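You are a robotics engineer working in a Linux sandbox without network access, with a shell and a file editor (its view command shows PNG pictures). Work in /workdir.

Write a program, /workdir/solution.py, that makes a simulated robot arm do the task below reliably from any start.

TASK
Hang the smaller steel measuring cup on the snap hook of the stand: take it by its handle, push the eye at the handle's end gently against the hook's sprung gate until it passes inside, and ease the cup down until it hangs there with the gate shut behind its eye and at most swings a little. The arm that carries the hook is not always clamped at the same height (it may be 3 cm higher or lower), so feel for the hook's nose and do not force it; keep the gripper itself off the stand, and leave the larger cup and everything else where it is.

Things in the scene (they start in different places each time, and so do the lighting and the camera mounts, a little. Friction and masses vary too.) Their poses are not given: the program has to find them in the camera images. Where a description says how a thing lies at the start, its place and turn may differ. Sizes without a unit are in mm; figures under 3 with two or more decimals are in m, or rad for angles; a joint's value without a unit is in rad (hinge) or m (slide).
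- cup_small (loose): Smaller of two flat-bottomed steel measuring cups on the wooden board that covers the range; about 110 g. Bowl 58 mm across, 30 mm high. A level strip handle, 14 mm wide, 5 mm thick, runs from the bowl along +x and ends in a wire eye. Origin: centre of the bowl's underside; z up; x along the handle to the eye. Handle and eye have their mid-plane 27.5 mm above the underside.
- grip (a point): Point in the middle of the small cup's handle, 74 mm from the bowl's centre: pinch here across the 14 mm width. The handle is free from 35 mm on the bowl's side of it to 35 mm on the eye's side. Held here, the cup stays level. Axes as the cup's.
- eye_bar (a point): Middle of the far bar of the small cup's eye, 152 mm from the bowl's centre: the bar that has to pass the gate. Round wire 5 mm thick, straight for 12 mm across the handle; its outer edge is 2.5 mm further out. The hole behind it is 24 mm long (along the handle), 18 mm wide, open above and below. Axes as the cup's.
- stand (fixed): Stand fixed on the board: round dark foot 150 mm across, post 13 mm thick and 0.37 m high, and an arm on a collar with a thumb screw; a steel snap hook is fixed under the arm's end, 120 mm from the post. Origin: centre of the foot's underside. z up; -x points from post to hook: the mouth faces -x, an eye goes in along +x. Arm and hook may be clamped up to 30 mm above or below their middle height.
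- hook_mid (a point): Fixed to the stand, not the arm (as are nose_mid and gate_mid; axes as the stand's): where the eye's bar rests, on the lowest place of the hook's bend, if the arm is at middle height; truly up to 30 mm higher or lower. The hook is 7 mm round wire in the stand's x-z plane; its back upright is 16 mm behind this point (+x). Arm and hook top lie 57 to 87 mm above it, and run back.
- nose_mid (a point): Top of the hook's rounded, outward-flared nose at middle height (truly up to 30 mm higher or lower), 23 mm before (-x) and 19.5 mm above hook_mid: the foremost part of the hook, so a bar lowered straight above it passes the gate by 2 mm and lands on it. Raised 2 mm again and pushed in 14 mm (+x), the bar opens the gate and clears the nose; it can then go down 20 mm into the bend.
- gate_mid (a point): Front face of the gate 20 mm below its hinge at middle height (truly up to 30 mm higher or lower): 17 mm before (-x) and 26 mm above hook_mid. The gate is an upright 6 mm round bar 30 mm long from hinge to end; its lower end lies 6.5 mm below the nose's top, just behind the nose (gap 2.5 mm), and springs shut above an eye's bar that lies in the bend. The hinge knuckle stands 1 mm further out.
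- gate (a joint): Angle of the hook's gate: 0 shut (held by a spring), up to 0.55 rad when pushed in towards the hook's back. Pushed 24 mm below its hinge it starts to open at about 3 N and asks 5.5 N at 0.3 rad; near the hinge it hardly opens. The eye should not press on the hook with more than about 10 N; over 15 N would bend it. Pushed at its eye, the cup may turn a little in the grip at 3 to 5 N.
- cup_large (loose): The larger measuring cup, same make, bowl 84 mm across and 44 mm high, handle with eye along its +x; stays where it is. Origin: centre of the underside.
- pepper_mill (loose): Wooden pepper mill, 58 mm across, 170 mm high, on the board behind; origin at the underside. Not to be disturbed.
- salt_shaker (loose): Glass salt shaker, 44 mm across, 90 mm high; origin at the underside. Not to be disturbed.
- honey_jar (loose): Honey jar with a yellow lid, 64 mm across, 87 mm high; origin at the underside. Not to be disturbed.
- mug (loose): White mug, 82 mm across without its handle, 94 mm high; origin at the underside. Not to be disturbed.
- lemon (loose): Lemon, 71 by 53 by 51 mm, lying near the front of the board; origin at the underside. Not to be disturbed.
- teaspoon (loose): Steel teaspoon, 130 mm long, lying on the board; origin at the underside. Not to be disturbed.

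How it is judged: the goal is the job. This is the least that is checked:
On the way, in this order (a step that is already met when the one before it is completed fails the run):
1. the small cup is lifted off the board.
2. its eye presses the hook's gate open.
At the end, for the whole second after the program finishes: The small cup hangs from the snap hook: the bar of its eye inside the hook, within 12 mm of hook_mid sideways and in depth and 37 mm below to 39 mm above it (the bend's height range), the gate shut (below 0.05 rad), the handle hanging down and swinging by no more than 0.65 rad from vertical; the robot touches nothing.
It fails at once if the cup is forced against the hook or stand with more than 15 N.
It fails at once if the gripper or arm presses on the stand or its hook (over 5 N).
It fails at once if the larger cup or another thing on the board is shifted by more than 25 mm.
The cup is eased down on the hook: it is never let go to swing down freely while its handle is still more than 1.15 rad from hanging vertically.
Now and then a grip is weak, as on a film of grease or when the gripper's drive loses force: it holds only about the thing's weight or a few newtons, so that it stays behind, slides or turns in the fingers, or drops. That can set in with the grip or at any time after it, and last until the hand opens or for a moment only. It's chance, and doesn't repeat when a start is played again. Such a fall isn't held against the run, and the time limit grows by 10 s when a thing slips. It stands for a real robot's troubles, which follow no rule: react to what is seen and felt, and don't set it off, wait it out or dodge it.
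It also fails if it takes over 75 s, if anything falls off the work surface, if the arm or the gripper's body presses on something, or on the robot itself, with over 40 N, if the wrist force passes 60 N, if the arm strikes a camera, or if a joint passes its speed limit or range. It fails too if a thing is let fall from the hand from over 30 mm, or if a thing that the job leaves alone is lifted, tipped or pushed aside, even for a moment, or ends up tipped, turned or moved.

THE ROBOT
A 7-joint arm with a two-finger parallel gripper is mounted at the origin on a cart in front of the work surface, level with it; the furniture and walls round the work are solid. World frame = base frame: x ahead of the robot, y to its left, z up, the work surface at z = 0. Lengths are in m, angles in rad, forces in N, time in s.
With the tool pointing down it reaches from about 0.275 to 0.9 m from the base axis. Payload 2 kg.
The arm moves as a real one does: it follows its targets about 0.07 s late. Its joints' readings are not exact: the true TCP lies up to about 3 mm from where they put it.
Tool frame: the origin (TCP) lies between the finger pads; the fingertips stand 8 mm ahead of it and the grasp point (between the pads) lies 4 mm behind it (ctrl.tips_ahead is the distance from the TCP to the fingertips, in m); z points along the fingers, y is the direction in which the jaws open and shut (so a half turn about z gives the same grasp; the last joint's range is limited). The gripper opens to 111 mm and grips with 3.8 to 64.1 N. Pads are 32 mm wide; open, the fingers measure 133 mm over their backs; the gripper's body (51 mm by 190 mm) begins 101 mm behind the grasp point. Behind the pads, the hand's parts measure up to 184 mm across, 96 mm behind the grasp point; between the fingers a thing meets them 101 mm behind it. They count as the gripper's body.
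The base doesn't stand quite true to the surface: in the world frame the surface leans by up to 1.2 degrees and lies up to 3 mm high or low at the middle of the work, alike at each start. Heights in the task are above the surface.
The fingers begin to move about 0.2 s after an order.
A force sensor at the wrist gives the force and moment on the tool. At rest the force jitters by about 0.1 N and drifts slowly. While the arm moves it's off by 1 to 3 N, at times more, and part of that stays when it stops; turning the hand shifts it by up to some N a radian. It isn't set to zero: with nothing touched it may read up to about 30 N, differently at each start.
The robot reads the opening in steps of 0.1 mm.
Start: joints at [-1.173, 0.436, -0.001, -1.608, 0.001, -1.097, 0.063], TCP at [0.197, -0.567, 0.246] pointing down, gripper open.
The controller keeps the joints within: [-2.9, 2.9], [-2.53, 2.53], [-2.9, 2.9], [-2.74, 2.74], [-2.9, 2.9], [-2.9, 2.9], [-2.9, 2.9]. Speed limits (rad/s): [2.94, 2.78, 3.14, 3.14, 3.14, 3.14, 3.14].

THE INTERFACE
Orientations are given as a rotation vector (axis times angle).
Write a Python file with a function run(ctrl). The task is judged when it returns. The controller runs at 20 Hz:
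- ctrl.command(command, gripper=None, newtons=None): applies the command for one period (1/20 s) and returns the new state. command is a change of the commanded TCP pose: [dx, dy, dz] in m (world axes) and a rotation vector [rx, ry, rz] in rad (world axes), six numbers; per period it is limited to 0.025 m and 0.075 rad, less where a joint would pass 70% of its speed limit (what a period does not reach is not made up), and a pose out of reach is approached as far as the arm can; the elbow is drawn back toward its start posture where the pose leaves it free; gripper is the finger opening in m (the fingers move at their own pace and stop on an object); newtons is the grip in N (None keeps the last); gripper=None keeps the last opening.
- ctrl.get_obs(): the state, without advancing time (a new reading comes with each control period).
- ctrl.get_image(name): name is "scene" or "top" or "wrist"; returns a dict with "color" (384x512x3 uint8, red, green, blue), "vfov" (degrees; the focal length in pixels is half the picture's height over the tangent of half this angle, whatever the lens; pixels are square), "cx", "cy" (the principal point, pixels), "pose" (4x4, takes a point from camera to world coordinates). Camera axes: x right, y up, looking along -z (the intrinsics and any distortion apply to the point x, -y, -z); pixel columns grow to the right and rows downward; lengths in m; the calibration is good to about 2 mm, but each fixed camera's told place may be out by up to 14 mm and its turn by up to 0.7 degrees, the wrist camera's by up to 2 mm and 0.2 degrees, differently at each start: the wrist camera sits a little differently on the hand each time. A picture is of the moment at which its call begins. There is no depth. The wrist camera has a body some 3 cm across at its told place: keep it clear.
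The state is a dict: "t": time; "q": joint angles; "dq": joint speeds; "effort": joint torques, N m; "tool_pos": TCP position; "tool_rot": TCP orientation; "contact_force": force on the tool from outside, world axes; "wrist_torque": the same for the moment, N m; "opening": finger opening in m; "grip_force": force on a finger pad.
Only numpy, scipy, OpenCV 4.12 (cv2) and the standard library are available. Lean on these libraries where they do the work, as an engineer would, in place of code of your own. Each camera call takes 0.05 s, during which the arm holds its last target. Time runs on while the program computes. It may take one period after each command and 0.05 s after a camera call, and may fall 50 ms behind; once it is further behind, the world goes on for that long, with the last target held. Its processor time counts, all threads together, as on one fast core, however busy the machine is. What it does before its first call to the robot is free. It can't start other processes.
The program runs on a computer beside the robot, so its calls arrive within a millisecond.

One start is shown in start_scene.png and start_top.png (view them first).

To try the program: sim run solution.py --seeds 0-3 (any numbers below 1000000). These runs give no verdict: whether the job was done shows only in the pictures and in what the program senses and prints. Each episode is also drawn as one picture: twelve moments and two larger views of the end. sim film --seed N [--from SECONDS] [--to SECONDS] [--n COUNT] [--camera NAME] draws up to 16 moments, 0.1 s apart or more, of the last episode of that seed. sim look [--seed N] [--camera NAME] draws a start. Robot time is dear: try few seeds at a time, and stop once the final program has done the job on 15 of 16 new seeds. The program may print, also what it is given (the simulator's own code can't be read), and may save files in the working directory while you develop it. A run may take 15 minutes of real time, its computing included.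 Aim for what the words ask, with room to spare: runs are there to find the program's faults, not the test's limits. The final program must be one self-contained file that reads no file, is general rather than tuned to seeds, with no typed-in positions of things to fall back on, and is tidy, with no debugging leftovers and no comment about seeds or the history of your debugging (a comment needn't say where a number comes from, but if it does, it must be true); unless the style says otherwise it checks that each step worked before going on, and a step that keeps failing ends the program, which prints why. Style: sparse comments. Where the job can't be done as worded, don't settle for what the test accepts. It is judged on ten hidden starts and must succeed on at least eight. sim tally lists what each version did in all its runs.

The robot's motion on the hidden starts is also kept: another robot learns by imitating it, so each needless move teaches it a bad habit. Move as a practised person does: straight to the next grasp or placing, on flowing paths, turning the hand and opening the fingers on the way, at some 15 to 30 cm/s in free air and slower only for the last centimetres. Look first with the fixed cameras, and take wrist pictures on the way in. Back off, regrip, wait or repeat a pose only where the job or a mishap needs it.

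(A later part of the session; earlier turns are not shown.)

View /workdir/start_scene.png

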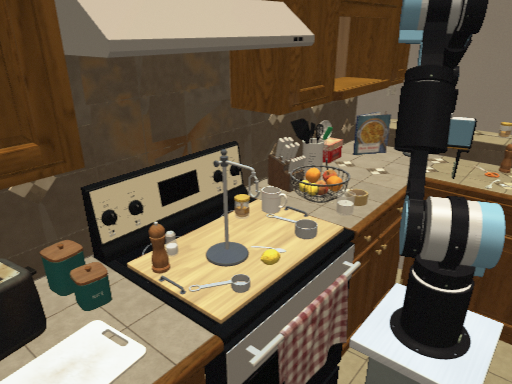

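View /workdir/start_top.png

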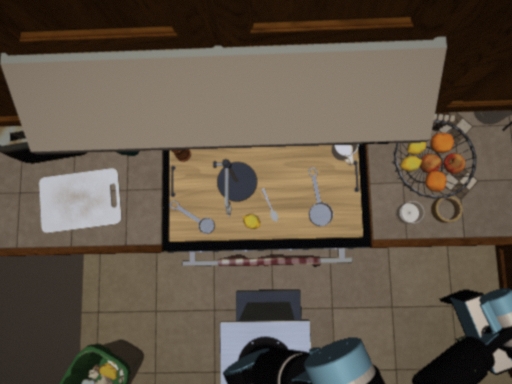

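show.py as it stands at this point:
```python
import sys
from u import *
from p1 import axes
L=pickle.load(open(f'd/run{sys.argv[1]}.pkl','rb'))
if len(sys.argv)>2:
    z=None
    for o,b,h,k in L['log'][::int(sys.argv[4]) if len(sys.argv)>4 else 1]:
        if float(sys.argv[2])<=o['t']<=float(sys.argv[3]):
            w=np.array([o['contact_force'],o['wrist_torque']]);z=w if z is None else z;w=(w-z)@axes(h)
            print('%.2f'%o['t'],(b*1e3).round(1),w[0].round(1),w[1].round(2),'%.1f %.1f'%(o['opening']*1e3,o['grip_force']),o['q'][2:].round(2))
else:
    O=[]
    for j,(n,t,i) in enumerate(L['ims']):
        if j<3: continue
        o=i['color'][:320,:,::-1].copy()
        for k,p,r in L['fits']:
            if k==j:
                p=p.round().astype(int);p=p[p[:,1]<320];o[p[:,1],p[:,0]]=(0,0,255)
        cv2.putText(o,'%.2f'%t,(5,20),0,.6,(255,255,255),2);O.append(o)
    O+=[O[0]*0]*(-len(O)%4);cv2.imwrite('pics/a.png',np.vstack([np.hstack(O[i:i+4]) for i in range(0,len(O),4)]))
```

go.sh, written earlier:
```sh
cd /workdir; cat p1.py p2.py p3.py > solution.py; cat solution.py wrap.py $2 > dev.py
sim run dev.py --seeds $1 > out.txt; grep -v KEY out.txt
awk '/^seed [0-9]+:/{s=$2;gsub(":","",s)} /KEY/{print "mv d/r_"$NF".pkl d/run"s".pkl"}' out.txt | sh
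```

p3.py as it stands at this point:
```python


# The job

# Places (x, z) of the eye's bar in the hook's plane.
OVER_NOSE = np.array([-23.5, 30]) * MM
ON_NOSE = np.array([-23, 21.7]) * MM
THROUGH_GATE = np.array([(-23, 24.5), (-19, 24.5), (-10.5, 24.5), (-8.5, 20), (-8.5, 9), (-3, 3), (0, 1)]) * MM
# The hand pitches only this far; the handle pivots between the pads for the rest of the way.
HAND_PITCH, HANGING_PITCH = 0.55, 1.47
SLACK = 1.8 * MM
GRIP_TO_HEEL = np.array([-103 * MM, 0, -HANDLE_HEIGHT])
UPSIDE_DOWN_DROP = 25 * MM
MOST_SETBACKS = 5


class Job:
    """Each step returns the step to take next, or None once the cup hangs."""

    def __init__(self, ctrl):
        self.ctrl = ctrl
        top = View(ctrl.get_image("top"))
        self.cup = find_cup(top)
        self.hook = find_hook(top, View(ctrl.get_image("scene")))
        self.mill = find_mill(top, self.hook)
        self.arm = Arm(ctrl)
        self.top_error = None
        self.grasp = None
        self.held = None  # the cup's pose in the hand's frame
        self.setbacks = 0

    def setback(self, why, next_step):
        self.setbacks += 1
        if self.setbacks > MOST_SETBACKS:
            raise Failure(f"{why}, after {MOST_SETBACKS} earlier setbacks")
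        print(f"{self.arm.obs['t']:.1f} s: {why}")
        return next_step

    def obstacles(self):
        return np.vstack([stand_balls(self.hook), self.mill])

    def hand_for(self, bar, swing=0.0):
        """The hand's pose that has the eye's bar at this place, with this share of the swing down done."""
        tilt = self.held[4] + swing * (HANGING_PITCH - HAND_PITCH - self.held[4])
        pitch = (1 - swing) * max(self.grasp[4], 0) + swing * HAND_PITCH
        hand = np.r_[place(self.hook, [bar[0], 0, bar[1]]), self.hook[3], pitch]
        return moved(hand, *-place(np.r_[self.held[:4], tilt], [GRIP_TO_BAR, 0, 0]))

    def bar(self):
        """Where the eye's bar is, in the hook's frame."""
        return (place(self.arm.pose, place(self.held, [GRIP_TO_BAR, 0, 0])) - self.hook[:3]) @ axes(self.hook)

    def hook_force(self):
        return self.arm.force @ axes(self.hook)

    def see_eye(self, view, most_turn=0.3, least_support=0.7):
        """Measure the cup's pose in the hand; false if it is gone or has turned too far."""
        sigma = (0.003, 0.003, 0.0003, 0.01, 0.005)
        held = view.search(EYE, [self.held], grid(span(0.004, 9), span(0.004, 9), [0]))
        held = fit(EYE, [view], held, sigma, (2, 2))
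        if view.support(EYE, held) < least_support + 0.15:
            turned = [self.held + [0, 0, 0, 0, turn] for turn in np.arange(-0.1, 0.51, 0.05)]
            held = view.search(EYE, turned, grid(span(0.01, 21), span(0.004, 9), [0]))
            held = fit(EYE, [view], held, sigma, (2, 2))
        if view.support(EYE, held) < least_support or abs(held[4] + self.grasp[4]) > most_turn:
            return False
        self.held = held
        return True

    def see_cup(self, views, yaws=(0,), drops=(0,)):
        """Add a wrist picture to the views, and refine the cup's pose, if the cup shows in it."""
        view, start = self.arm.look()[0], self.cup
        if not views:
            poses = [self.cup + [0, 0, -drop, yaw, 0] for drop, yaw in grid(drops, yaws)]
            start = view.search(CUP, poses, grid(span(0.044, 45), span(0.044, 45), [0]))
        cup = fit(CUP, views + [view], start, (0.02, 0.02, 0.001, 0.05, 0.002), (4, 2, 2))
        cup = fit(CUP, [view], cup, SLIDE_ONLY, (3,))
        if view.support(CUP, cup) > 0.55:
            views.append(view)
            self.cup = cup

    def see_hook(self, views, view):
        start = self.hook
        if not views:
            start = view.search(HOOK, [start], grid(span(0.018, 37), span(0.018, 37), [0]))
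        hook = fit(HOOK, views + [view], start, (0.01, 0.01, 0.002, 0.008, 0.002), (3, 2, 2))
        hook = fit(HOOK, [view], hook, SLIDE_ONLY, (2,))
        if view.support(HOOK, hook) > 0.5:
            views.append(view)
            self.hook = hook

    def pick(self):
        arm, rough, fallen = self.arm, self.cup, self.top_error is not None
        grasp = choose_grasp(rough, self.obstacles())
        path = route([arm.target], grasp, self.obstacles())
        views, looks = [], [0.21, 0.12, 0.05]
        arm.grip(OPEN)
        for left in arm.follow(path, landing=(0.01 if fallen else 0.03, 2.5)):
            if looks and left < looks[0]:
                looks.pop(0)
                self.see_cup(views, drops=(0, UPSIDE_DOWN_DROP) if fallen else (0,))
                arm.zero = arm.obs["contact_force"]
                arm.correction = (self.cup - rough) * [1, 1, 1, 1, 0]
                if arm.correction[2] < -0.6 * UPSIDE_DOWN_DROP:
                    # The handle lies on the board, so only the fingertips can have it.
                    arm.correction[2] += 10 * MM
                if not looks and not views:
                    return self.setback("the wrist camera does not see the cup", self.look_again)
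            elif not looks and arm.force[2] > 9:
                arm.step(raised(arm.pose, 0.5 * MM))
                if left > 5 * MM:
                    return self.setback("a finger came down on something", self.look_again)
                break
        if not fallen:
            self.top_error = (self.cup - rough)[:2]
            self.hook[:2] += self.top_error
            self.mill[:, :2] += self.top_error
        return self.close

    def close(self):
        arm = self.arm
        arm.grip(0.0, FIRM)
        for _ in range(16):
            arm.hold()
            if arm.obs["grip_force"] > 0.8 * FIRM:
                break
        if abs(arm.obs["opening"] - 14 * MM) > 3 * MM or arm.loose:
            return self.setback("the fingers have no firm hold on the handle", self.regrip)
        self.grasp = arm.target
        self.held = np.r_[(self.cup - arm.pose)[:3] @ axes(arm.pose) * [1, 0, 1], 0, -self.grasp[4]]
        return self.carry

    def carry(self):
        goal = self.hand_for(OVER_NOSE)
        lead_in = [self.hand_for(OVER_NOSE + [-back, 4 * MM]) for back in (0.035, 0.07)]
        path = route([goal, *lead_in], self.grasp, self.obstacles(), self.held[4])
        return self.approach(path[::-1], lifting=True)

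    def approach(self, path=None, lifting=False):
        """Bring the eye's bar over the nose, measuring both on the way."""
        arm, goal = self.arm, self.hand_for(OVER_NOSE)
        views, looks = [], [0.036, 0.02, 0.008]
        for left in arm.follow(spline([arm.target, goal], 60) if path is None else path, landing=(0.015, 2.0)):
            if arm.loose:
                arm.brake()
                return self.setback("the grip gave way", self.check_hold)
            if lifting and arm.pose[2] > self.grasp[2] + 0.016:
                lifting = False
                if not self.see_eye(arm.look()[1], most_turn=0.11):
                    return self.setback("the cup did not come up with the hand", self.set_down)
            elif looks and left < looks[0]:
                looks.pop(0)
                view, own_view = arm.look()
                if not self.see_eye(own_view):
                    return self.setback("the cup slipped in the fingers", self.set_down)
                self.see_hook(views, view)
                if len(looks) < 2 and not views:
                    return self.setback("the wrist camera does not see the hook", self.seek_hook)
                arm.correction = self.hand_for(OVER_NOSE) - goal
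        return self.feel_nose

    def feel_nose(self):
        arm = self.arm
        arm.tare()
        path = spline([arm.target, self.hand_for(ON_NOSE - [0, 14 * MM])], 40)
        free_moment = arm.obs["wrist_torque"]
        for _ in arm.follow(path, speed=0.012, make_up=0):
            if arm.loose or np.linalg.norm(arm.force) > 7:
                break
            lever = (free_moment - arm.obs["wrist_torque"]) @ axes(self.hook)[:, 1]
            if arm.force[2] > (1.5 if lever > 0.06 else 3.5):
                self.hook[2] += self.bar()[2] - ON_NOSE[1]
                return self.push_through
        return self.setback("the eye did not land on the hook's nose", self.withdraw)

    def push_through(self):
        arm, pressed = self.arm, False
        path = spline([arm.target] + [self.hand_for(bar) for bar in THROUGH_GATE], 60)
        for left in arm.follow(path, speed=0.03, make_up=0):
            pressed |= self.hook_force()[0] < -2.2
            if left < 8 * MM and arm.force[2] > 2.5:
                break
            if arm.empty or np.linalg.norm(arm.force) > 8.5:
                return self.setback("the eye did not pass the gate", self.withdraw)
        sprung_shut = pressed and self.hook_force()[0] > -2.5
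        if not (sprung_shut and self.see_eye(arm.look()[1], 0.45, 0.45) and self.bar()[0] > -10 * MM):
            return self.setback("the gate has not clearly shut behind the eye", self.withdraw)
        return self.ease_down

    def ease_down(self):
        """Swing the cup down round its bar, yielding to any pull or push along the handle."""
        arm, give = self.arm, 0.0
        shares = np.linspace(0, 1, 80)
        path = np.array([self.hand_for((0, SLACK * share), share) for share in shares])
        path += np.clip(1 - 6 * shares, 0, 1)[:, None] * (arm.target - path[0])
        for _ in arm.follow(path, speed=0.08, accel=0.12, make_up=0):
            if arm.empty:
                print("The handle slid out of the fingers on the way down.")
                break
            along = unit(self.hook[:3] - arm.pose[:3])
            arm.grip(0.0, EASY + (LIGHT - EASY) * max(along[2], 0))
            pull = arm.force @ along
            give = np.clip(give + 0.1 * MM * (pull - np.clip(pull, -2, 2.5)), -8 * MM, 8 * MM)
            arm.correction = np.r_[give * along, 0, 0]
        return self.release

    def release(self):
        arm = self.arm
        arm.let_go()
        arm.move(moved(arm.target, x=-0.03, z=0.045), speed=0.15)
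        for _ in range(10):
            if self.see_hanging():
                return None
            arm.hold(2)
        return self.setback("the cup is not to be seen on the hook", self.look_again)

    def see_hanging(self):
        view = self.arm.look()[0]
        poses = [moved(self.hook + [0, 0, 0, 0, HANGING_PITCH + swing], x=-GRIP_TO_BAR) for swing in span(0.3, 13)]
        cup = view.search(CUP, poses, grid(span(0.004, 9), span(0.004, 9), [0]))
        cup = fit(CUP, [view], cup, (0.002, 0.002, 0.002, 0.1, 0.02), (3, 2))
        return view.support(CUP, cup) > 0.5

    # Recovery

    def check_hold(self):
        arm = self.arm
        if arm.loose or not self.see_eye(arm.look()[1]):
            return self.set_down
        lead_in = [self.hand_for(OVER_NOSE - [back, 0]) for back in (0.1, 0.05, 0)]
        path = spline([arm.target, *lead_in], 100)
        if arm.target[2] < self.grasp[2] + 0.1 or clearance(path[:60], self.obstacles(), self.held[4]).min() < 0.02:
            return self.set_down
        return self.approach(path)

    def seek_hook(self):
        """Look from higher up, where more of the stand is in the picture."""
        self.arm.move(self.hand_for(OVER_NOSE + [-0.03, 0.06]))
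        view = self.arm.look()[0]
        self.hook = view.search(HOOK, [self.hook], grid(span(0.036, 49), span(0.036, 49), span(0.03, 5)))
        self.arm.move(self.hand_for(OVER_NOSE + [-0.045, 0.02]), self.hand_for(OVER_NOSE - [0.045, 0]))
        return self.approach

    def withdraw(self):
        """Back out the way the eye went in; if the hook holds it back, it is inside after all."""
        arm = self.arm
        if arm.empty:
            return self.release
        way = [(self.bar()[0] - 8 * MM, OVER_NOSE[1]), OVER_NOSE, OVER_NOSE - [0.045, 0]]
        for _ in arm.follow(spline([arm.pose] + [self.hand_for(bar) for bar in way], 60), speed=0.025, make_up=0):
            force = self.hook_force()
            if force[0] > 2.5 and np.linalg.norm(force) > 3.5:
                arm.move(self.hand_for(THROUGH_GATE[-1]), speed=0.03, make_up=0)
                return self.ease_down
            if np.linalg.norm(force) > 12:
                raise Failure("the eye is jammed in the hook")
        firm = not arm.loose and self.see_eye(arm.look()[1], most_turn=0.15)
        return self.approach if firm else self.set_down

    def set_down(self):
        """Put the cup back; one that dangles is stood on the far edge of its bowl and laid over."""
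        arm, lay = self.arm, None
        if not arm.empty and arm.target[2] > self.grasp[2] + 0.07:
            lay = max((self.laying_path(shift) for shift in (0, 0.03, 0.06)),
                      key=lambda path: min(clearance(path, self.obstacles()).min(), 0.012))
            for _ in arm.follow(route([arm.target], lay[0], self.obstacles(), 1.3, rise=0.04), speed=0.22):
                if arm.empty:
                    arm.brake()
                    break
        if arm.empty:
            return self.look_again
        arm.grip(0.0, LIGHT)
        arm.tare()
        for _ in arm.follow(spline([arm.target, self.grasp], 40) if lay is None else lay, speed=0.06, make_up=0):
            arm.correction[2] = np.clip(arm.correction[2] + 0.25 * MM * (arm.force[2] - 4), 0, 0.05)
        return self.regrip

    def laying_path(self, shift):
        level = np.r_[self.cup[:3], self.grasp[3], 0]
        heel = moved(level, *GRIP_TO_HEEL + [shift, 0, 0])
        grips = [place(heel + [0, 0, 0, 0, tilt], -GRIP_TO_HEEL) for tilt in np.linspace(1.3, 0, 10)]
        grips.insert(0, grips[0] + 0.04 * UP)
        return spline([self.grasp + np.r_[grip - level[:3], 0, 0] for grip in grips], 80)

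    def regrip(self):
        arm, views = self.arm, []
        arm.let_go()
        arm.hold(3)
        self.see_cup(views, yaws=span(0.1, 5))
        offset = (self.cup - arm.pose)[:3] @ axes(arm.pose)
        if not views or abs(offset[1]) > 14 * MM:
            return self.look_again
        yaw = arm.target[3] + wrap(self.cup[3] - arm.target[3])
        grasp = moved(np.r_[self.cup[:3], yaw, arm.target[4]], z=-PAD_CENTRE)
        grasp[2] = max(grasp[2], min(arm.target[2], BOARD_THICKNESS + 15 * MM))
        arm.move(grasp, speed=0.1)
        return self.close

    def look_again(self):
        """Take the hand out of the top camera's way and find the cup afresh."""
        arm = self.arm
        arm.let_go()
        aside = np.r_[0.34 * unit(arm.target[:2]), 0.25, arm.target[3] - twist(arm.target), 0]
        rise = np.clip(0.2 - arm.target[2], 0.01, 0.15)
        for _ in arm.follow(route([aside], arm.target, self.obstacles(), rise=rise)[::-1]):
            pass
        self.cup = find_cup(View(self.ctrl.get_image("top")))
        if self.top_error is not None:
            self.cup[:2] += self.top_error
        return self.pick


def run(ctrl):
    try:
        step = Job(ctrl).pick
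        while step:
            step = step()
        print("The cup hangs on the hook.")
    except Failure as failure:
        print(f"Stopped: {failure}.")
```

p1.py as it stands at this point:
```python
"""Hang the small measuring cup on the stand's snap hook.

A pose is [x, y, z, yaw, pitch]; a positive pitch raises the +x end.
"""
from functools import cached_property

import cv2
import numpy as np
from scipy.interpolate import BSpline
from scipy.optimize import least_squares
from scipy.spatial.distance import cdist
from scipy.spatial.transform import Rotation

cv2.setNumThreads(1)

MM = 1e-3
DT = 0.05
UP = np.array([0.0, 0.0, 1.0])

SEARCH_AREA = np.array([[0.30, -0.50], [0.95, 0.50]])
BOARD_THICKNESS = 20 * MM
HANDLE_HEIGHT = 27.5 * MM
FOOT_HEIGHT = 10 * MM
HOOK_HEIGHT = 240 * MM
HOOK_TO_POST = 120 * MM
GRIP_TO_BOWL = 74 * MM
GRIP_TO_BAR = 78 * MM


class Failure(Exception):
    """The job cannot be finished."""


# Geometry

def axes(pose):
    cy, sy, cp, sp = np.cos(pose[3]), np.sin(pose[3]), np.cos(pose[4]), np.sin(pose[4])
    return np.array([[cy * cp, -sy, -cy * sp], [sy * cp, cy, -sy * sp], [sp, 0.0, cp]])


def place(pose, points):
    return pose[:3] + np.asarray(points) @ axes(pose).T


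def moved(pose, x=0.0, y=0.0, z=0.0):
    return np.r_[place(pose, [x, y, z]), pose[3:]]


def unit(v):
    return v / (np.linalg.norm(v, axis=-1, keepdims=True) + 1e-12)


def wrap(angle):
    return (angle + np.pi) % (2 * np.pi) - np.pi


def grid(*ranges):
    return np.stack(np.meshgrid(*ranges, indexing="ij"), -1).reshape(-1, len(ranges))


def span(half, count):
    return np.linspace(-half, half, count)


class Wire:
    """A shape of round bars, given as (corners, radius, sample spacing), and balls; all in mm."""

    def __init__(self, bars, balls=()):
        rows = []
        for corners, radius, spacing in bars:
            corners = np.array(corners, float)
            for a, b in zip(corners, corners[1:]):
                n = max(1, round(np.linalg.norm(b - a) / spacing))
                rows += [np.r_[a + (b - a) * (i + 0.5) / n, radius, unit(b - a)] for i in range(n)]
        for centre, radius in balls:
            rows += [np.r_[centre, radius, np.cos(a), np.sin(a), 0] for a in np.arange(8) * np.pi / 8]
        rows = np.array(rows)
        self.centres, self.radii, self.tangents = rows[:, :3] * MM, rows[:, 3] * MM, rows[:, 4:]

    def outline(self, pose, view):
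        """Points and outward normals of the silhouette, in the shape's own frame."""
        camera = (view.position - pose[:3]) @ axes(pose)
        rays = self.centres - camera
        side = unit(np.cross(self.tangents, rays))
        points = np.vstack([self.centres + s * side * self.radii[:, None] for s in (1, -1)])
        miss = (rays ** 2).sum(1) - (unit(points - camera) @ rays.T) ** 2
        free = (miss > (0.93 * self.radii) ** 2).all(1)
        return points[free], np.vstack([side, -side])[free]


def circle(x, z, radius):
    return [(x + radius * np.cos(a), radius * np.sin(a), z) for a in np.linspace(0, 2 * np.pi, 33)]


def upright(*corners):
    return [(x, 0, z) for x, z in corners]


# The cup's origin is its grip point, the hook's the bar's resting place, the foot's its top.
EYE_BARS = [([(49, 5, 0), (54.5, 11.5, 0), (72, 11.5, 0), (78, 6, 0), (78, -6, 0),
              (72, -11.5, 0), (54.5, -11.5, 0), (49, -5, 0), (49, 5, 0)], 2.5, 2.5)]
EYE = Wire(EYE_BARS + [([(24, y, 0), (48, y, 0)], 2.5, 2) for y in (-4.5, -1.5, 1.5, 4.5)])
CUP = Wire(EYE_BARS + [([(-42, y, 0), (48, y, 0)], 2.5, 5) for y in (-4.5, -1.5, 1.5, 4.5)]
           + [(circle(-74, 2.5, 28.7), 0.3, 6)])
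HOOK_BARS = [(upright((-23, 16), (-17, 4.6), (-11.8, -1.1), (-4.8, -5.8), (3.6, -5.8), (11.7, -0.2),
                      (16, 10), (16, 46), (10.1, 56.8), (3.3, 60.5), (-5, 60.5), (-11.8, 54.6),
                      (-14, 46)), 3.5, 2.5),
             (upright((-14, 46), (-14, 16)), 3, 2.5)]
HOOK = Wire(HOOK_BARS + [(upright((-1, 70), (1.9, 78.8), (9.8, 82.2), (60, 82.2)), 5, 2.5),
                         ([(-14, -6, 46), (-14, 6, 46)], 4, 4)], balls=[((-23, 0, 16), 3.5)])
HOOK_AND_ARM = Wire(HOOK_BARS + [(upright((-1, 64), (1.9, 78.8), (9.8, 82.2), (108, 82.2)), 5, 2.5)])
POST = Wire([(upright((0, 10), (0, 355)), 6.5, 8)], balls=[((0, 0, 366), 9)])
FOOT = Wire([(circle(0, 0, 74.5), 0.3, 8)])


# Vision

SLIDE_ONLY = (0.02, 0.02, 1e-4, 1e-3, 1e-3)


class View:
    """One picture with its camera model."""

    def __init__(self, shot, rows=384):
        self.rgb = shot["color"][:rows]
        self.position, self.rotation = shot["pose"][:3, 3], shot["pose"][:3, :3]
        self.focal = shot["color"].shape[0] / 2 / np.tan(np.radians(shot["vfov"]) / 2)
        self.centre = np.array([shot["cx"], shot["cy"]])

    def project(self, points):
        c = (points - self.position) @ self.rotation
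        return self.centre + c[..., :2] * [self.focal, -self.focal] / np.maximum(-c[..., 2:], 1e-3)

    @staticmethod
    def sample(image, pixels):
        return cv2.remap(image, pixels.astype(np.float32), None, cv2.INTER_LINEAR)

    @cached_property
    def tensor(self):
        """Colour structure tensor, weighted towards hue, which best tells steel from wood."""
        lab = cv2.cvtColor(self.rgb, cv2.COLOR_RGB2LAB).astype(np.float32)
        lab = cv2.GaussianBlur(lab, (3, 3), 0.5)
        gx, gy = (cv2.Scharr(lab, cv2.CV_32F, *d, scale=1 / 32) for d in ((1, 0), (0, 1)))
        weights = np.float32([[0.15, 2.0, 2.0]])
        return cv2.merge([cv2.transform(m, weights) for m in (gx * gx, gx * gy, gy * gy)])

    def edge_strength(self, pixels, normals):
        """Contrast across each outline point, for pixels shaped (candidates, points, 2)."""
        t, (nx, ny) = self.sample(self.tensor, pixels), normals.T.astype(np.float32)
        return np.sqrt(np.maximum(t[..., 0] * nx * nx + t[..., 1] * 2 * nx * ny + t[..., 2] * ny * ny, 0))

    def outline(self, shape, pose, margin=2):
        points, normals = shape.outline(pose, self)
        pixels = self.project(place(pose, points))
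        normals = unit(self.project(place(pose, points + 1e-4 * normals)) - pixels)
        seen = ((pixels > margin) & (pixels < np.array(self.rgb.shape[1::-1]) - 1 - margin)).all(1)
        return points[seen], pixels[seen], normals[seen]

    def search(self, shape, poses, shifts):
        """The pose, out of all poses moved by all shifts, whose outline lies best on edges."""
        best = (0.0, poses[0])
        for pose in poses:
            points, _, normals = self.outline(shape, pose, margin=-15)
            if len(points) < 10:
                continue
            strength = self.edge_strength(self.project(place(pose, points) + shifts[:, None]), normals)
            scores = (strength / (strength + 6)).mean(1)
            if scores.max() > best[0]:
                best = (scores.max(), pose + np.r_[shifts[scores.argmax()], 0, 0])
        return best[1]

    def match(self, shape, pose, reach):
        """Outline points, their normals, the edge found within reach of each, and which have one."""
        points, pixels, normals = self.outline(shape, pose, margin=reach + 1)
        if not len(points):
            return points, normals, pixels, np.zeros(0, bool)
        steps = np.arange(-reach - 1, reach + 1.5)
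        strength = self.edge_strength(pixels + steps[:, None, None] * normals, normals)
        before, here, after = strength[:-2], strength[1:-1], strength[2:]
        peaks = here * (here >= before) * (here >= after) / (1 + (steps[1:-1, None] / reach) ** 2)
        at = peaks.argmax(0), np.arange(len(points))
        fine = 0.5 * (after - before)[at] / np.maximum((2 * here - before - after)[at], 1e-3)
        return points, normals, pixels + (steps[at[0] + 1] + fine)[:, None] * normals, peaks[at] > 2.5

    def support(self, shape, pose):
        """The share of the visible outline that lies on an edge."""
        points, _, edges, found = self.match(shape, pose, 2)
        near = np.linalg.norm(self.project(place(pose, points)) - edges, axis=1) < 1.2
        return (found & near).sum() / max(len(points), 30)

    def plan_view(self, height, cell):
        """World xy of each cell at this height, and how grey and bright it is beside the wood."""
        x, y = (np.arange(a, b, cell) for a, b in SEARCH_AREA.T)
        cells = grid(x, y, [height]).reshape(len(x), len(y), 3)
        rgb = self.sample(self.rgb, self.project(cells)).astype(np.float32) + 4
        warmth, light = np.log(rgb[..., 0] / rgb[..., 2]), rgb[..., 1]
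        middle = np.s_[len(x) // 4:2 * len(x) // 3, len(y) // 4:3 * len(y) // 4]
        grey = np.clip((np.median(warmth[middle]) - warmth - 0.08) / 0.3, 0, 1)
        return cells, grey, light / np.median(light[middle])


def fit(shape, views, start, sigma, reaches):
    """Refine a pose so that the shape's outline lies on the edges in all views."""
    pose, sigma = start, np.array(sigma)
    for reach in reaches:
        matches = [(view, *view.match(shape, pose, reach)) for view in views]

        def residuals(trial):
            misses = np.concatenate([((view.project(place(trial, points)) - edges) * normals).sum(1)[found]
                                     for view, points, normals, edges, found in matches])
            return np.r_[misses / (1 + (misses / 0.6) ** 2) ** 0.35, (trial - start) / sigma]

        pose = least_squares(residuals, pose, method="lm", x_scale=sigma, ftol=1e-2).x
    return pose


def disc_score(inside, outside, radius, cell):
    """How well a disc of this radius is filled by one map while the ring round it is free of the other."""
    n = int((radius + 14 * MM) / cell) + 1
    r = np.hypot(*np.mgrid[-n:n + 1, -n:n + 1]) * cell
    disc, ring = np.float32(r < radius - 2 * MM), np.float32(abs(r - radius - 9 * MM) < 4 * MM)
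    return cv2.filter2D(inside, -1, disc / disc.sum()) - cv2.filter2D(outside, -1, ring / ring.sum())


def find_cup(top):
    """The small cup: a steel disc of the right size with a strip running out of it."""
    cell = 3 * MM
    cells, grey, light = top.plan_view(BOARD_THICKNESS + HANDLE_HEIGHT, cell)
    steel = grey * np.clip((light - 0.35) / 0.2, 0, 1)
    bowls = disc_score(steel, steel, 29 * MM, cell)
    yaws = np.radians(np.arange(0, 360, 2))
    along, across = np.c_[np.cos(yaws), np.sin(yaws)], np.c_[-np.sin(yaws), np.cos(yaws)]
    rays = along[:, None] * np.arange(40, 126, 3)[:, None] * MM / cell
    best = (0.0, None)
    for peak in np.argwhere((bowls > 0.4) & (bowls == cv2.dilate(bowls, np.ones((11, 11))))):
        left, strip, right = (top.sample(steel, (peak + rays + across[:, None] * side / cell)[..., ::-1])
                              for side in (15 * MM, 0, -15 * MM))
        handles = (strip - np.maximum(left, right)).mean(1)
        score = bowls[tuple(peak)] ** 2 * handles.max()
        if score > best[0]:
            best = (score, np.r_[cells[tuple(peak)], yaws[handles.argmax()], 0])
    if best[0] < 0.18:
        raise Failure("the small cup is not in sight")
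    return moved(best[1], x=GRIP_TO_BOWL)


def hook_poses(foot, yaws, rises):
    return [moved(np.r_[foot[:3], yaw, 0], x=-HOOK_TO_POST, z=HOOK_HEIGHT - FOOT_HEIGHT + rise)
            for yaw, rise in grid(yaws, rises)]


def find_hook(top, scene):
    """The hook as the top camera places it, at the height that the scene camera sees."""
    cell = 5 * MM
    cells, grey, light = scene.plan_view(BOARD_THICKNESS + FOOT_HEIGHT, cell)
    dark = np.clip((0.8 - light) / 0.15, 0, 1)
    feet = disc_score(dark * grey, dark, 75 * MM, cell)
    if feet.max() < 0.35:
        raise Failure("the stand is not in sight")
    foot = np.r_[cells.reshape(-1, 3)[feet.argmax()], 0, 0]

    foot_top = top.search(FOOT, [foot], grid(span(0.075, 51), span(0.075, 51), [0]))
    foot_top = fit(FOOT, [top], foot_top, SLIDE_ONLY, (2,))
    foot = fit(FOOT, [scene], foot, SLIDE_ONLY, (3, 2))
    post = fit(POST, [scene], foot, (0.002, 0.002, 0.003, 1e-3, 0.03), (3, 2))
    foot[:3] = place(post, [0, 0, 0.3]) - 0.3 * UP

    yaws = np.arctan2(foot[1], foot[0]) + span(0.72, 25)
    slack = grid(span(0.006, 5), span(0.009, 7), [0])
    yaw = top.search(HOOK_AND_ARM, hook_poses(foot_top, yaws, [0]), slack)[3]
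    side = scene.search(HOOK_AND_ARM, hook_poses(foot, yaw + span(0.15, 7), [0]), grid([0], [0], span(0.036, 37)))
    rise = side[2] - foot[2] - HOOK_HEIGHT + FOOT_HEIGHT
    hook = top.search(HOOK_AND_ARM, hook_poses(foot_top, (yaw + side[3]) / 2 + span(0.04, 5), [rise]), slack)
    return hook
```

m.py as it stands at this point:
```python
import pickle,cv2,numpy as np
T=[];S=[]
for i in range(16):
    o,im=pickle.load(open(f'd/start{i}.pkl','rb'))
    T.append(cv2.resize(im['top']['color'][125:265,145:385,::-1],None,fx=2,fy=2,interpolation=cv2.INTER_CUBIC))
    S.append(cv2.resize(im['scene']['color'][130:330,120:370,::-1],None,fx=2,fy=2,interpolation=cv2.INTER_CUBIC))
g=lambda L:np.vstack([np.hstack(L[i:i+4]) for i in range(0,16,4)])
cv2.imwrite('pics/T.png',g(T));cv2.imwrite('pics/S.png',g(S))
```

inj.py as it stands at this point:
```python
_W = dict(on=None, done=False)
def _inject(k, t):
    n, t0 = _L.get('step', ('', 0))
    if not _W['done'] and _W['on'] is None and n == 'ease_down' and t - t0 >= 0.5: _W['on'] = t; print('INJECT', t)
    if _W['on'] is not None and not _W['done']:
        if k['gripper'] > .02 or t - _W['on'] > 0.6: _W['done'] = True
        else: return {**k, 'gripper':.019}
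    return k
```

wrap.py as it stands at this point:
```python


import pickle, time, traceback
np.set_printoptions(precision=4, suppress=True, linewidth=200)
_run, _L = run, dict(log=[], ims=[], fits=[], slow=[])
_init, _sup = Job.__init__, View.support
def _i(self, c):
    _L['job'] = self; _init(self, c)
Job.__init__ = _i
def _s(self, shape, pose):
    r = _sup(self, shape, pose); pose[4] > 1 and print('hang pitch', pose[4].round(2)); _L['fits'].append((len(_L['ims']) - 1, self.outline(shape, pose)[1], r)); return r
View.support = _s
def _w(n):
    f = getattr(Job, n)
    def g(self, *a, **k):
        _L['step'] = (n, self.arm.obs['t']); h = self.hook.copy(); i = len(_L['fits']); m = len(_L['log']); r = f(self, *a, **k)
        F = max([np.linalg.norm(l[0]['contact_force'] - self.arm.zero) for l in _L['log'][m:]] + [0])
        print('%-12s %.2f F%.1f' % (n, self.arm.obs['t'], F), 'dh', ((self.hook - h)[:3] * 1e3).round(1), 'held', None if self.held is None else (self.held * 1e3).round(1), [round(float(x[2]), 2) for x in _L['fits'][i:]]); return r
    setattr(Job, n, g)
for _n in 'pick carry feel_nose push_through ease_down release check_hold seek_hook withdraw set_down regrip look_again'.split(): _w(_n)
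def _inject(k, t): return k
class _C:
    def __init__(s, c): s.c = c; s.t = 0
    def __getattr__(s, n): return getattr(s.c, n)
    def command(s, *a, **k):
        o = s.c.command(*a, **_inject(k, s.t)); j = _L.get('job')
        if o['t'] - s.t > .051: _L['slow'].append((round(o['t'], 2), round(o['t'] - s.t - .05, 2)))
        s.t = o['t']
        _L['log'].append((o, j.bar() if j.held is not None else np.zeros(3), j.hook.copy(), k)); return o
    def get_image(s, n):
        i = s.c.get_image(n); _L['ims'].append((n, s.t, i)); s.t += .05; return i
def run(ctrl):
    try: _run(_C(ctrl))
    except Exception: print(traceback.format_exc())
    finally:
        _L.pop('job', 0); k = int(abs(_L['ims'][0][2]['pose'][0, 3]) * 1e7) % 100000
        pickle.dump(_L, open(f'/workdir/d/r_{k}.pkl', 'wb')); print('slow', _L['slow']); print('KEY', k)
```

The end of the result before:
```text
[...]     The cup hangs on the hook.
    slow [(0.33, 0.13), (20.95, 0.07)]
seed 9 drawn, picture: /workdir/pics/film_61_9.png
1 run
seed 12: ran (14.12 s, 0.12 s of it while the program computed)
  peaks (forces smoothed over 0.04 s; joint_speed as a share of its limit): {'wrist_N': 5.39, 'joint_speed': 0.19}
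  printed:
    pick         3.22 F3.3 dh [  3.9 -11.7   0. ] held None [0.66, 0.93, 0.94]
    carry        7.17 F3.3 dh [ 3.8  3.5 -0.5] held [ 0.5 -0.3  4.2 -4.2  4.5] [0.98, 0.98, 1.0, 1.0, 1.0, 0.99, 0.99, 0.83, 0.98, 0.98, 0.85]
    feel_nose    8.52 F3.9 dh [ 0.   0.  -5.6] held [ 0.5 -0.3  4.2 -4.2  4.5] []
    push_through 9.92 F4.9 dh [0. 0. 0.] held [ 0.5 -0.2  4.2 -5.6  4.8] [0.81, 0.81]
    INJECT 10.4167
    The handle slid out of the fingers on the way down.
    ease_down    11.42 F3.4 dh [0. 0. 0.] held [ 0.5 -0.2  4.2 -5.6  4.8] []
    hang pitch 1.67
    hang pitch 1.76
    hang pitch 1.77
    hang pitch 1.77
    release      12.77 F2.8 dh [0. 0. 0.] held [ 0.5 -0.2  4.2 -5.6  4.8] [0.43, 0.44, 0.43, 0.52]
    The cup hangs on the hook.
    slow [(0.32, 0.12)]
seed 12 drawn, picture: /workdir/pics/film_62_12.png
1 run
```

```bash
cd /workdir; python3 show.py 9 9.5 11.4 2; python3 show.py 12; sim film --seed 12 --from 10.5 --to 14.1 --n 16 --camera scene
```

View /workdir/pics/a.png

```text
9.58 [-23.2   0.   17.5] [0. 0. 0.] [0. 0. 0.] 13.5 50.0 [-0.02 -1.67  0.01 -1.14 -0.03]
9.68 [-23.2   0.   16.3] [ 0.1  0.1 -0.3] [-0.01  0.   -0.01] 13.5 50.0 [-0.02 -1.67  0.01 -1.13 -0.03]
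9.78 [-23.1   0.   15.1] [ 0.1 -0.1  0.2] [-0.    0.    0.01] 13.5 50.0 [-0.02 -1.67  0.01 -1.13 -0.03]
9.88 [-23.1   0.   13.9] [ 0.  -0.1  1.3] [ 0.   -0.04  0.01] 13.5 50.0 [-0.02 -1.68  0.01 -1.13 -0.03]
9.98 [-22.9  -0.   21.7] [-0.1  0.4  3. ] [ 0.01 -0.18  0.01] 13.5 50.0 [-0.02 -1.68  0.01 -1.13 -0.03]
10.08 [-22.7  -0.1  21.5] [-0.5  0.1  0.5] [-0.01 -0.05  0.01] 13.5 50.0 [-0.02 -1.68  0.01 -1.13 -0.03]
10.18 [-22.3  -0.1  23.1] [0.2 0.6 0.2] [-0.    0.02  0.  ] 13.5 50.0 [-0.02 -1.67  0.01 -1.14 -0.03]
10.28 [-19.2  -0.1  24.7] [-3.8 -0.   0.6] [-0.02  0.78  0.01] 13.5 50.0 [-0.02 -1.66  0.01 -1.14 -0.03]
10.38 [-17.3   0.2  23.7] [-3.8  0.3 -0. ] [-0.02  0.96 -0.  ] 13.5 50.0 [-0.02 -1.65  0.01 -1.14 -0.02]
10.48 [-14.3   0.4  22.7] [-4.9  0.3 -0.8] [ 0.01  1.18 -0.  ] 13.9 3.8 [-0.02 -1.65  0.01 -1.14 -0.02]
10.58 [-11.9   0.4  21.2] [-5.4  0.3 -1.5] [0.04 1.27 0.02] 13.9 3.8 [-0.02 -1.65  0.01 -1.14 -0.02]
10.68 [-10.3   0.3  18.8] [-5.3 -0.  -1.6] [0.06 1.23 0.03] 13.9 3.8 [-0.02 -1.65  0.01 -1.14 -0.02]
10.78 [-9.5  0.3 16.1] [-5.1  0.1 -1.8] [0.07 1.15 0.02] 13.9 3.8 [-0.02 -1.65  0.01 -1.13 -0.02]
10.88 [-9.1  0.3 13.3] [-4.3  0.  -1.2] [0.08 1.09 0.03] 13.9 3.8 [-0.02 -1.65  0.01 -1.12 -0.02]
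10.98 [-8.1  0.2 10.6] [-4.1  0.5 -1.4] [0.08 1.05 0.03] 13.9 3.8 [-0.02 -1.65  0.01 -1.12 -0.02]
11.08 [-6.8  0.2  7.9] [-4.5  0.6 -1.3] [0.01 1.03 0.  ] 13.9 3.8 [-0.02 -1.66  0.01 -1.11 -0.02]
11.18 [-5.4 -0.   5.2] [ 0.3  0.  -0.7] [-0.    0.01  0.01] 13.9 3.8 [-0.02 -1.65  0.01 -1.1  -0.02]
11.28 [-1.5  0.1  3.6] [ 0.7  0.1 -0.1] [-0.   -0.03  0.01] 13.9 3.8 [-0.02 -1.65  0.01 -1.1  -0.02]
picture: /workdir/pics/part_0_12.png
```

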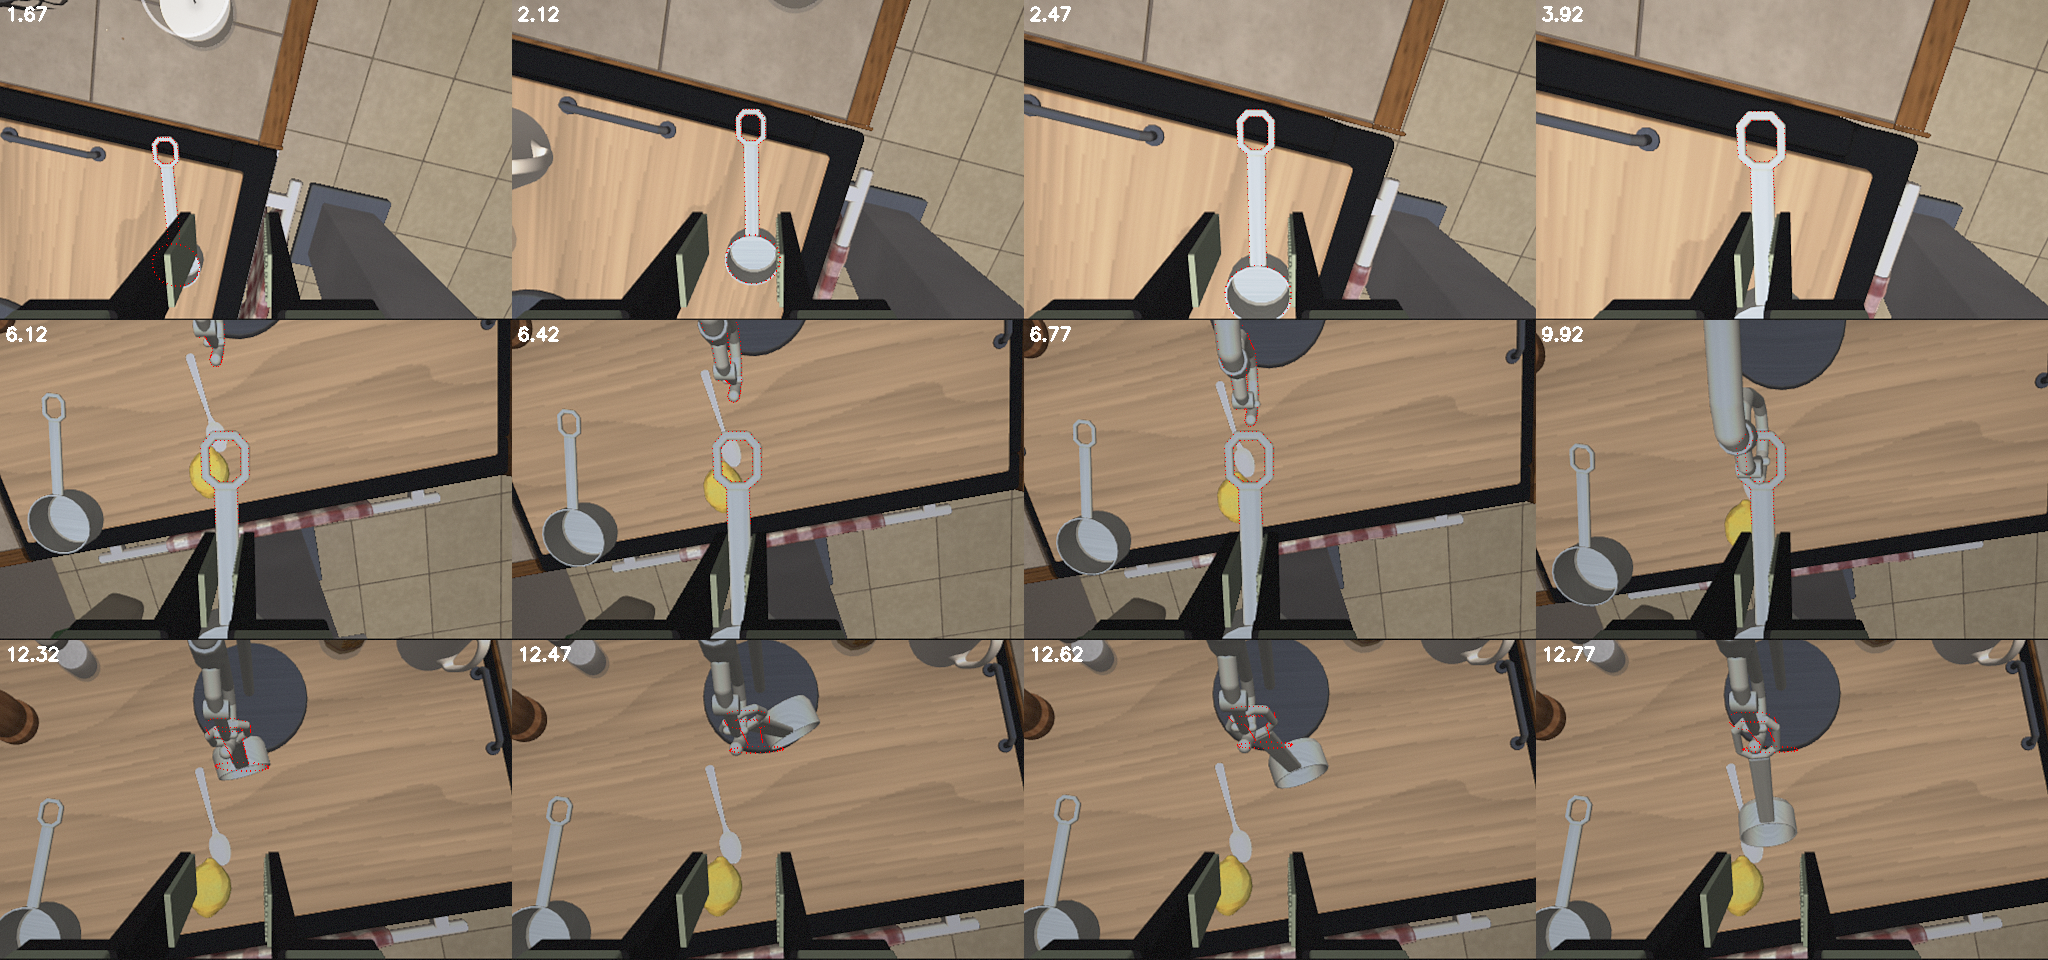

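```bash
cd /workdir; python3 - <<'E'
s=open('p3.py').read()
a=s.index('    def release');b=s.index('    # Recovery')
s=s[:a]+'''    def release(self):
        """Let go, draw back and see the cup hang; one that slid out is watched until it has calmed."""
        arm = self.arm
        needed = 5 if arm.empty else 1
        arm.let_go()
        arm.move(moved(arm.target, x=-0.03, z=0.045), speed=0.15)
        calm, still, view = 0, 0, arm.look()[0]
        for _ in range(100):
            calm = calm + 1 if self.hangs_straight(view) else 0
            if calm == needed:
                return None
            if still >= 3 and not calm:
                return self.setback("the cup is not to be seen on the hook", self.look_again)
            arm.hold(2)
            before, view = view, arm.look()[0]
            moving = (cv2.blur(cv2.absdiff(view.rgb, before.rgb), (5, 5)).max(2) > 30).sum() > 150
            still = 0 if moving else still + 1
        raise Failure("the cup keeps swinging on the hook")

    def hangs_straight(self, view):
        poses = [moved(self.hook + [0, 0, 0, 0, HANGING_PITCH + swing], x=-GRIP_TO_BAR) for swing in span(0.21, 15)]
        cup = view.search(CUP, poses, grid(span(0.004, 9), span(0.004, 9), [0]))
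        cup = fit(CUP, [view], cup, (0.002, 0.002, 0.002, 0.1, 0.02), (3, 2))
        return view.support(CUP, cup) > 0.48

'''+s[b:]
s=s.replace("[-23.5, 30]","[-23.5, 28.5]").replace("ON_NOSE - [0, 14 * MM]","ON_NOSE - [0, 17 * MM]")
s=s.replace('''        if arm.empty:
            return self.release
        way''','''        if arm.empty:
            return self.release
        way''')
open('p3.py','w').write(s)
s=open('p1.py').read()
s=s.replace("best[0] < 0.18","best[0] < 0.27");open('p1.py','w').write(s)
t=s.replace("        if score > best[0]:\n            best = (score, np.r_[cells","        SC.append(score)\n        if score > best[0]:\n            best = (score, np.r_[cells")+'''
import pickle
for i in range(40):
    SC=[0];find_cup(View(pickle.load(open(f'd/start{i}.pkl','rb'))[1]['top']));print(np.sort(SC)[-2:].round(2),end='')
'''
exec(t,{})
E
echo; . ./inj.sh; inj ease_down 0.5 0.6 "'gripper':.019"; bash go.sh 12 inj.py | grep -v "hang pitch" | tail -7;  bash go.sh 100-107
```

```text
[0.13 0.83][0.17 0.87][0.17 0.86][0.11 0.85][0.15 0.85][0.17 0.83][0.17 0.87][0.16 0.84][0.13 0.84][0.14 0.85][0.15 0.88][0.16 0.84][0.15 0.84][0.13 0.82][0.12 0.84][0.15 0.86][0.15 0.84][0.16 0.86][0.13 0.84][0.16 0.62][0.16 0.82][0.15 0.55][0.12 0.86][0.15 0.84][0.15 0.84][0.18 0.84][0.16 0.87][0.23 0.83][0.13 0.69][0.16 0.81][0.15 0.81][0.16 0.83][0.19 0.87][0.16 0.85][0.17 0.86][0.14 0.85][0.15 0.86][0.17 0.85][0.16 0.83][0.16 0.65]
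    INJECT 10.2833
    The handle slid out of the fingers on the way down.
    ease_down    11.28 F3.5 dh [0. 0. 0.] held [ 0.4 -0.2  4.2 -5.6  4.8] []
    Stopped: the cup keeps swinging on the hook.
    slow [(0.33, 0.13)]
seed 12 drawn, picture: /workdir/pics/film_63_12.png
1 run
seed 100: ran (15.48 s, 0.13 s of it while the program computed)
  peaks (forces smoothed over 0.04 s; joint_speed as a share of its limit): {'wrist_N': 5.54, 'joint_speed': 0.27}
  printed:
    pick         3.73 F3.8 dh [ 9.4 28.2  0. ] held None [0.78, 0.36, 0.25]
    carry        7.63 F4.4 dh [-4.5 -6.   0.3] held [-4.  -0.   3.8 -3.1  4.4] [0.94, 0.94, 0.89, 0.89, 0.95, 0.87, 0.87, 0.85, 0.89, 0.89, 0.84]
    feel_nose    9.23 F3.6 dh [  0.    0.  -10.2] held [-4.  -0.   3.8 -3.1  4.4] []
    push_through 10.63 F5.4 dh [0. 0. 0.] held [-4.1  0.   3.9 -8.3  4.3] [0.7, 0.7]
    ease_down    13.28 F3.5 dh [0. 0. 0.] held [-4.1  0.   3.9 -8.3  4.3] []
    hang pitch 1.44
    release      14.13 F3.5 dh [0. 0. 0.] held [-4.1  0.   3.9 -8.3  4.3] [0.62]
    The cup hangs on the hook.
    slow [(0.33, 0.13)]
seed 101: ran (13.97 s, 0.12 s of it while the program computed)
  peaks (forces smoothed over 0.04 s; joint_speed as a share of its limit): {'wrist_N': 5.62, 'joint_speed': 0.25}
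  printed:
    pick         3.83 F5.4 dh [0.8 5.  0. ] held None [0.73, 0.98, 0.99]
    carry        7.08 F3.2 dh [3.2 0.2 1. ] held [  -1.    -1.2    3.2   -2.2 -203. ] [1.0, 1.0, 0.99, 0.99, 0.96, 1.0, 1.0, 0.93, 1.0, 1.0, 0.8]
    feel_nose    8.07 F2.3 dh [ 0.   0.  -3.3] held [  -1.    -1.2    3.2   -2.2 -203. ] []
    push_through 9.47 F5.2 dh [0. 0. 0.] held [  -1.    -1.2    3.2   -1.6 -203.4] [0.89, 0.89]
    ease_down    11.78 F4.0 dh [0. 0. 0.] held [  -1.    -1.2    3.2   -1.6 -203.4] []
    hang pitch 1.44
    release      12.62 F2.2 dh [0. 0. 0.] held [  -1.    -1.2    3.2   -1.6 -203.4] [0.69]
    The cup hangs on the hook.
    slow [(0.33, 0.12)]
seed 102: ran (14.58 s, 0.13 s of it while the program computed)
  peaks (forces smoothed over 0.04 s; joint_speed as a share of its limit): {'wrist_N': 5.42, 'joint_speed': 0.33}
  printed:
    pick         3.88 F3.1 dh [-11.2  -6.    0. ] held None [0.88, 0.98, 0.94]
    carry        7.48 F3.8 dh [ 2.8 -0.1  2.1] held [-0.5 -0.7  3.1 -2.4 -3.7] [1.0, 1.0, 0.97, 0.97, 0.95, 0.96, 0.96, 0.68, 1.0, 1.0, 0.69]
    feel_nose    8.33 F3.9 dh [ 0.   0.  -1.4] held [-0.5 -0.7  3.1 -2.4 -3.7] []
    push_through 9.73 F5.5 dh [0. 0. 0.] held [-0.5 -0.7  3.1 -2.3 -4.2] [0.76, 0.76]
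    ease_down    12.38 F3.8 dh [0. 0. 0.] held [-0.5 -0.7  3.1 -2.3 -4.2] []
    hang pitch 1.44
    release      13.23 F2.7 dh [0. 0. 0.] held [-0.5 -0.7  3.1 -2.3 -4.2] [0.53]
    The cup hangs on the hook.
    slow [(0.33, 0.13)]
seed 103: ran (15.11 s, 0.11 s of it while the program computed)
  peaks (forces smoothed over 0.04 s; joint_speed as a share of its limit): {'wrist_N': 5.35, 'joint_speed': 0.18}
  printed:
    pick         3.71 F3.4 dh [ -1. -24.   0.] held None [0.85, 0.99, 0.96]
    carry        7.56 F3.2 dh [ 4.   3.7 -3.4] held [ 0.3 -1.7  3.9 -7.3  1.1] [1.0, 1.0, 1.0, 1.0, 0.93, 1.0, 1.0, 0.82, 1.0, 1.0, 0.94]
    feel_nose    8.81 F4.3 dh [ 0.   0.  -5.7] held [ 0.3 -1.7  3.9 -7.3  1.1] []
    push_through 10.21 F5.5 dh [0. 0. 0.] held [ 0.3 -1.7  3.9 -7.8  1.1] [0.82, 0.82]
    ease_down    12.91 F3.6 dh [0. 0. 0.] held [ 0.3 -1.7  3.9 -7.8  1.1] []
    hang pitch 1.41
    release      13.76 F2.9 dh [0. 0. 0.] held [ 0.3 -1.7  3.9 -7.8  1.1] [0.68]
    The cup hangs on the hook.
    slow [(0.31, 0.11)]
seed 104: ran (15.74 s, 0.14 s of it while the program computed)
  peaks (forces smoothed over 0.04 s; joint_speed as a share of its limit): {'wrist_N': 5.44, 'joint_speed': 0.28}
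  printed:
    pick         4.94 F4.8 dh [15.9  0.6  0. ] held None [0.98, 0.98, 0.95]
    carry        8.24 F3.9 dh [ 5.7  0.3 -0.7] held [-0.1 -0.5  3.9 -1.9 -1.9] [1.0, 1.0, 1.0, 1.0, 0.95, 1.0, 1.0, 0.71, 1.0, 1.0, 0.67]
    feel_nose    9.29 F3.6 dh [ 0.   0.  -3.7] held [-0.1 -0.5  3.9 -1.9 -1.9] []
    push_through 10.69 F5.1 dh [0. 0. 0.] held [-0.1 -0.5  3.9 -1.6 -2.1] [0.74, 0.74]
    ease_down    13.39 F3.7 dh [0. 0. 0.] held [-0.1 -0.5  3.9 -1.6 -2.1] []
    hang pitch 1.44
    hang pitch 1.44
    release      14.39 F2.9 dh [0. 0. 0.] held [-0.1 -0.5  3.9 -1.6 -2.1] [0.47, 0.65]
    The cup hangs on the hook.
    slow [(0.34, 0.14)]
seed 105: ran (16.95 s, 0.1 s of it while the program computed)
  peaks (forces smoothed over 0.04 s; joint_speed as a share of its limit): {'wrist_N': 6.68, 'joint_speed': 0.19}
  printed:
    pick         5.15 F5.3 dh [-14.6 -18.6   0. ] held None [0.9, 0.96, 0.95]
    carry        8.85 F4.8 dh [ 3.7  1.7 -1.5] held [-0.9 -2.8  3.7  8.7  0.9] [1.0, 1.0, 1.0, 1.0, 0.98, 1.0, 1.0, 0.88, 1.0, 1.0, 0.88]
    feel_nose    10.10 F2.5 dh [ 0.   0.  -6.2] held [-0.9 -2.8  3.7  8.7  0.9] []
    push_through 11.50 F5.8 dh [0. 0. 0.] held [-1.  -2.8  3.7  7.9  0.9] [0.7, 0.7]
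    ease_down    14.75 F6.9 dh [0. 0. 0.] held [-1.  -2.8  3.7  7.9  0.9] []
    hang pitch 1.5
    release      15.60 F3.0 dh [0. 0. 0.] held [-1.  -2.8  3.7  7.9  0.9] [0.65]
    The cup hangs on the hook.
    slow [(0.3, 0.1)]
seed 106: ran (14.47 s, 0.12 s of it while the program computed)
  peaks (forces smoothed over 0.04 s; joint_speed as a share of its limit): {'wrist_N': 5.76, 'joint_speed': 0.19}
  printed:
    pick         3.57 F4.8 dh [1.9 9.8 0. ] held None [0.84, 0.97, 0.97]
    carry        6.97 F3.1 dh [3.2 2.4 0.5] held [-0.3 -1.   3.4 -2.3 -3.7] [1.0, 1.0, 1.0, 1.0, 0.95, 1.0, 1.0, 0.81, 1.0, 1.0, 0.92]
    feel_nose    8.17 F4.5 dh [ 0.   0.  -5.3] held [-0.3 -1.   3.4 -2.3 -3.7] []
    push_through 9.57 F5.3 dh [0. 0. 0.] held [-0.2 -1.   3.3 -1.7 -4.1] [0.79, 0.79]
    ease_down    12.27 F3.1 dh [0. 0. 0.] held [-0.2 -1.   3.3 -1.7 -4.1] []
    hang pitch 1.44
    release      13.12 F1.4 dh [0. 0. 0.] held [-0.2 -1.   3.3 -1.7 -4.1] [0.58]
    The cup hangs on the hook.
    slow [(0.32, 0.12)]
seed 107: ran (15.53 s, 0.13 s of it while the program computed)
  peaks (forces smoothed over 0.04 s; joint_speed as a share of its limit): {'wrist_N': 5.54, 'joint_speed': 0.29}
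  printed:
    pick         4.78 F4.1 dh [ 4.  19.1  0. ] held None [0.84, 0.96, 0.99]
    carry        8.33 F4.1 dh [ 6.6 -4.5  1.4] held [-0.3 -1.2  3.5 -9.  -5.5] [1.0, 1.0, 0.96, 0.96, 0.85, 0.98, 0.98, 0.94, 0.94, 0.94, 0.87]
    feel_nose    9.28 F4.2 dh [ 0.   0.  -2.4] held [-0.3 -1.2  3.5 -9.  -5.5] []
    push_through 10.68 F5.4 dh [0. 0. 0.] held [-1.  -1.1  3.5 -8.5 -6. ] [0.72, 0.72]
    ease_down    13.33 F3.7 dh [0. 0. 0.] held [-1.  -1.1  3.5 -8.5 -6. ] []
    hang pitch 1.44
    release      14.18 F3.2 dh [0. 0. 0.] held [-1.  -1.1  3.5 -8.5 -6. ] [0.7]
    The cup hangs on the hook.
    slow [(0.33, 0.13)]
seed 100 drawn, picture: /workdir/pics/film_71_100.png
seed 101 drawn, picture: /workdir/pics/film_71_101.png
seed 102 drawn, picture: /workdir/pics/film_71_102.png
seed 103 drawn, picture: /workdir/pics/film_71_103.png
seed 104 drawn, picture: /workdir/pics/film_71_104.png
seed 105 drawn, picture: /workdir/pics/film_71_105.png
seed 106 drawn, picture: /workdir/pics/film_71_106.png
seed 107 drawn, picture: /workdir/pics/film_71_107.png
8 run
```

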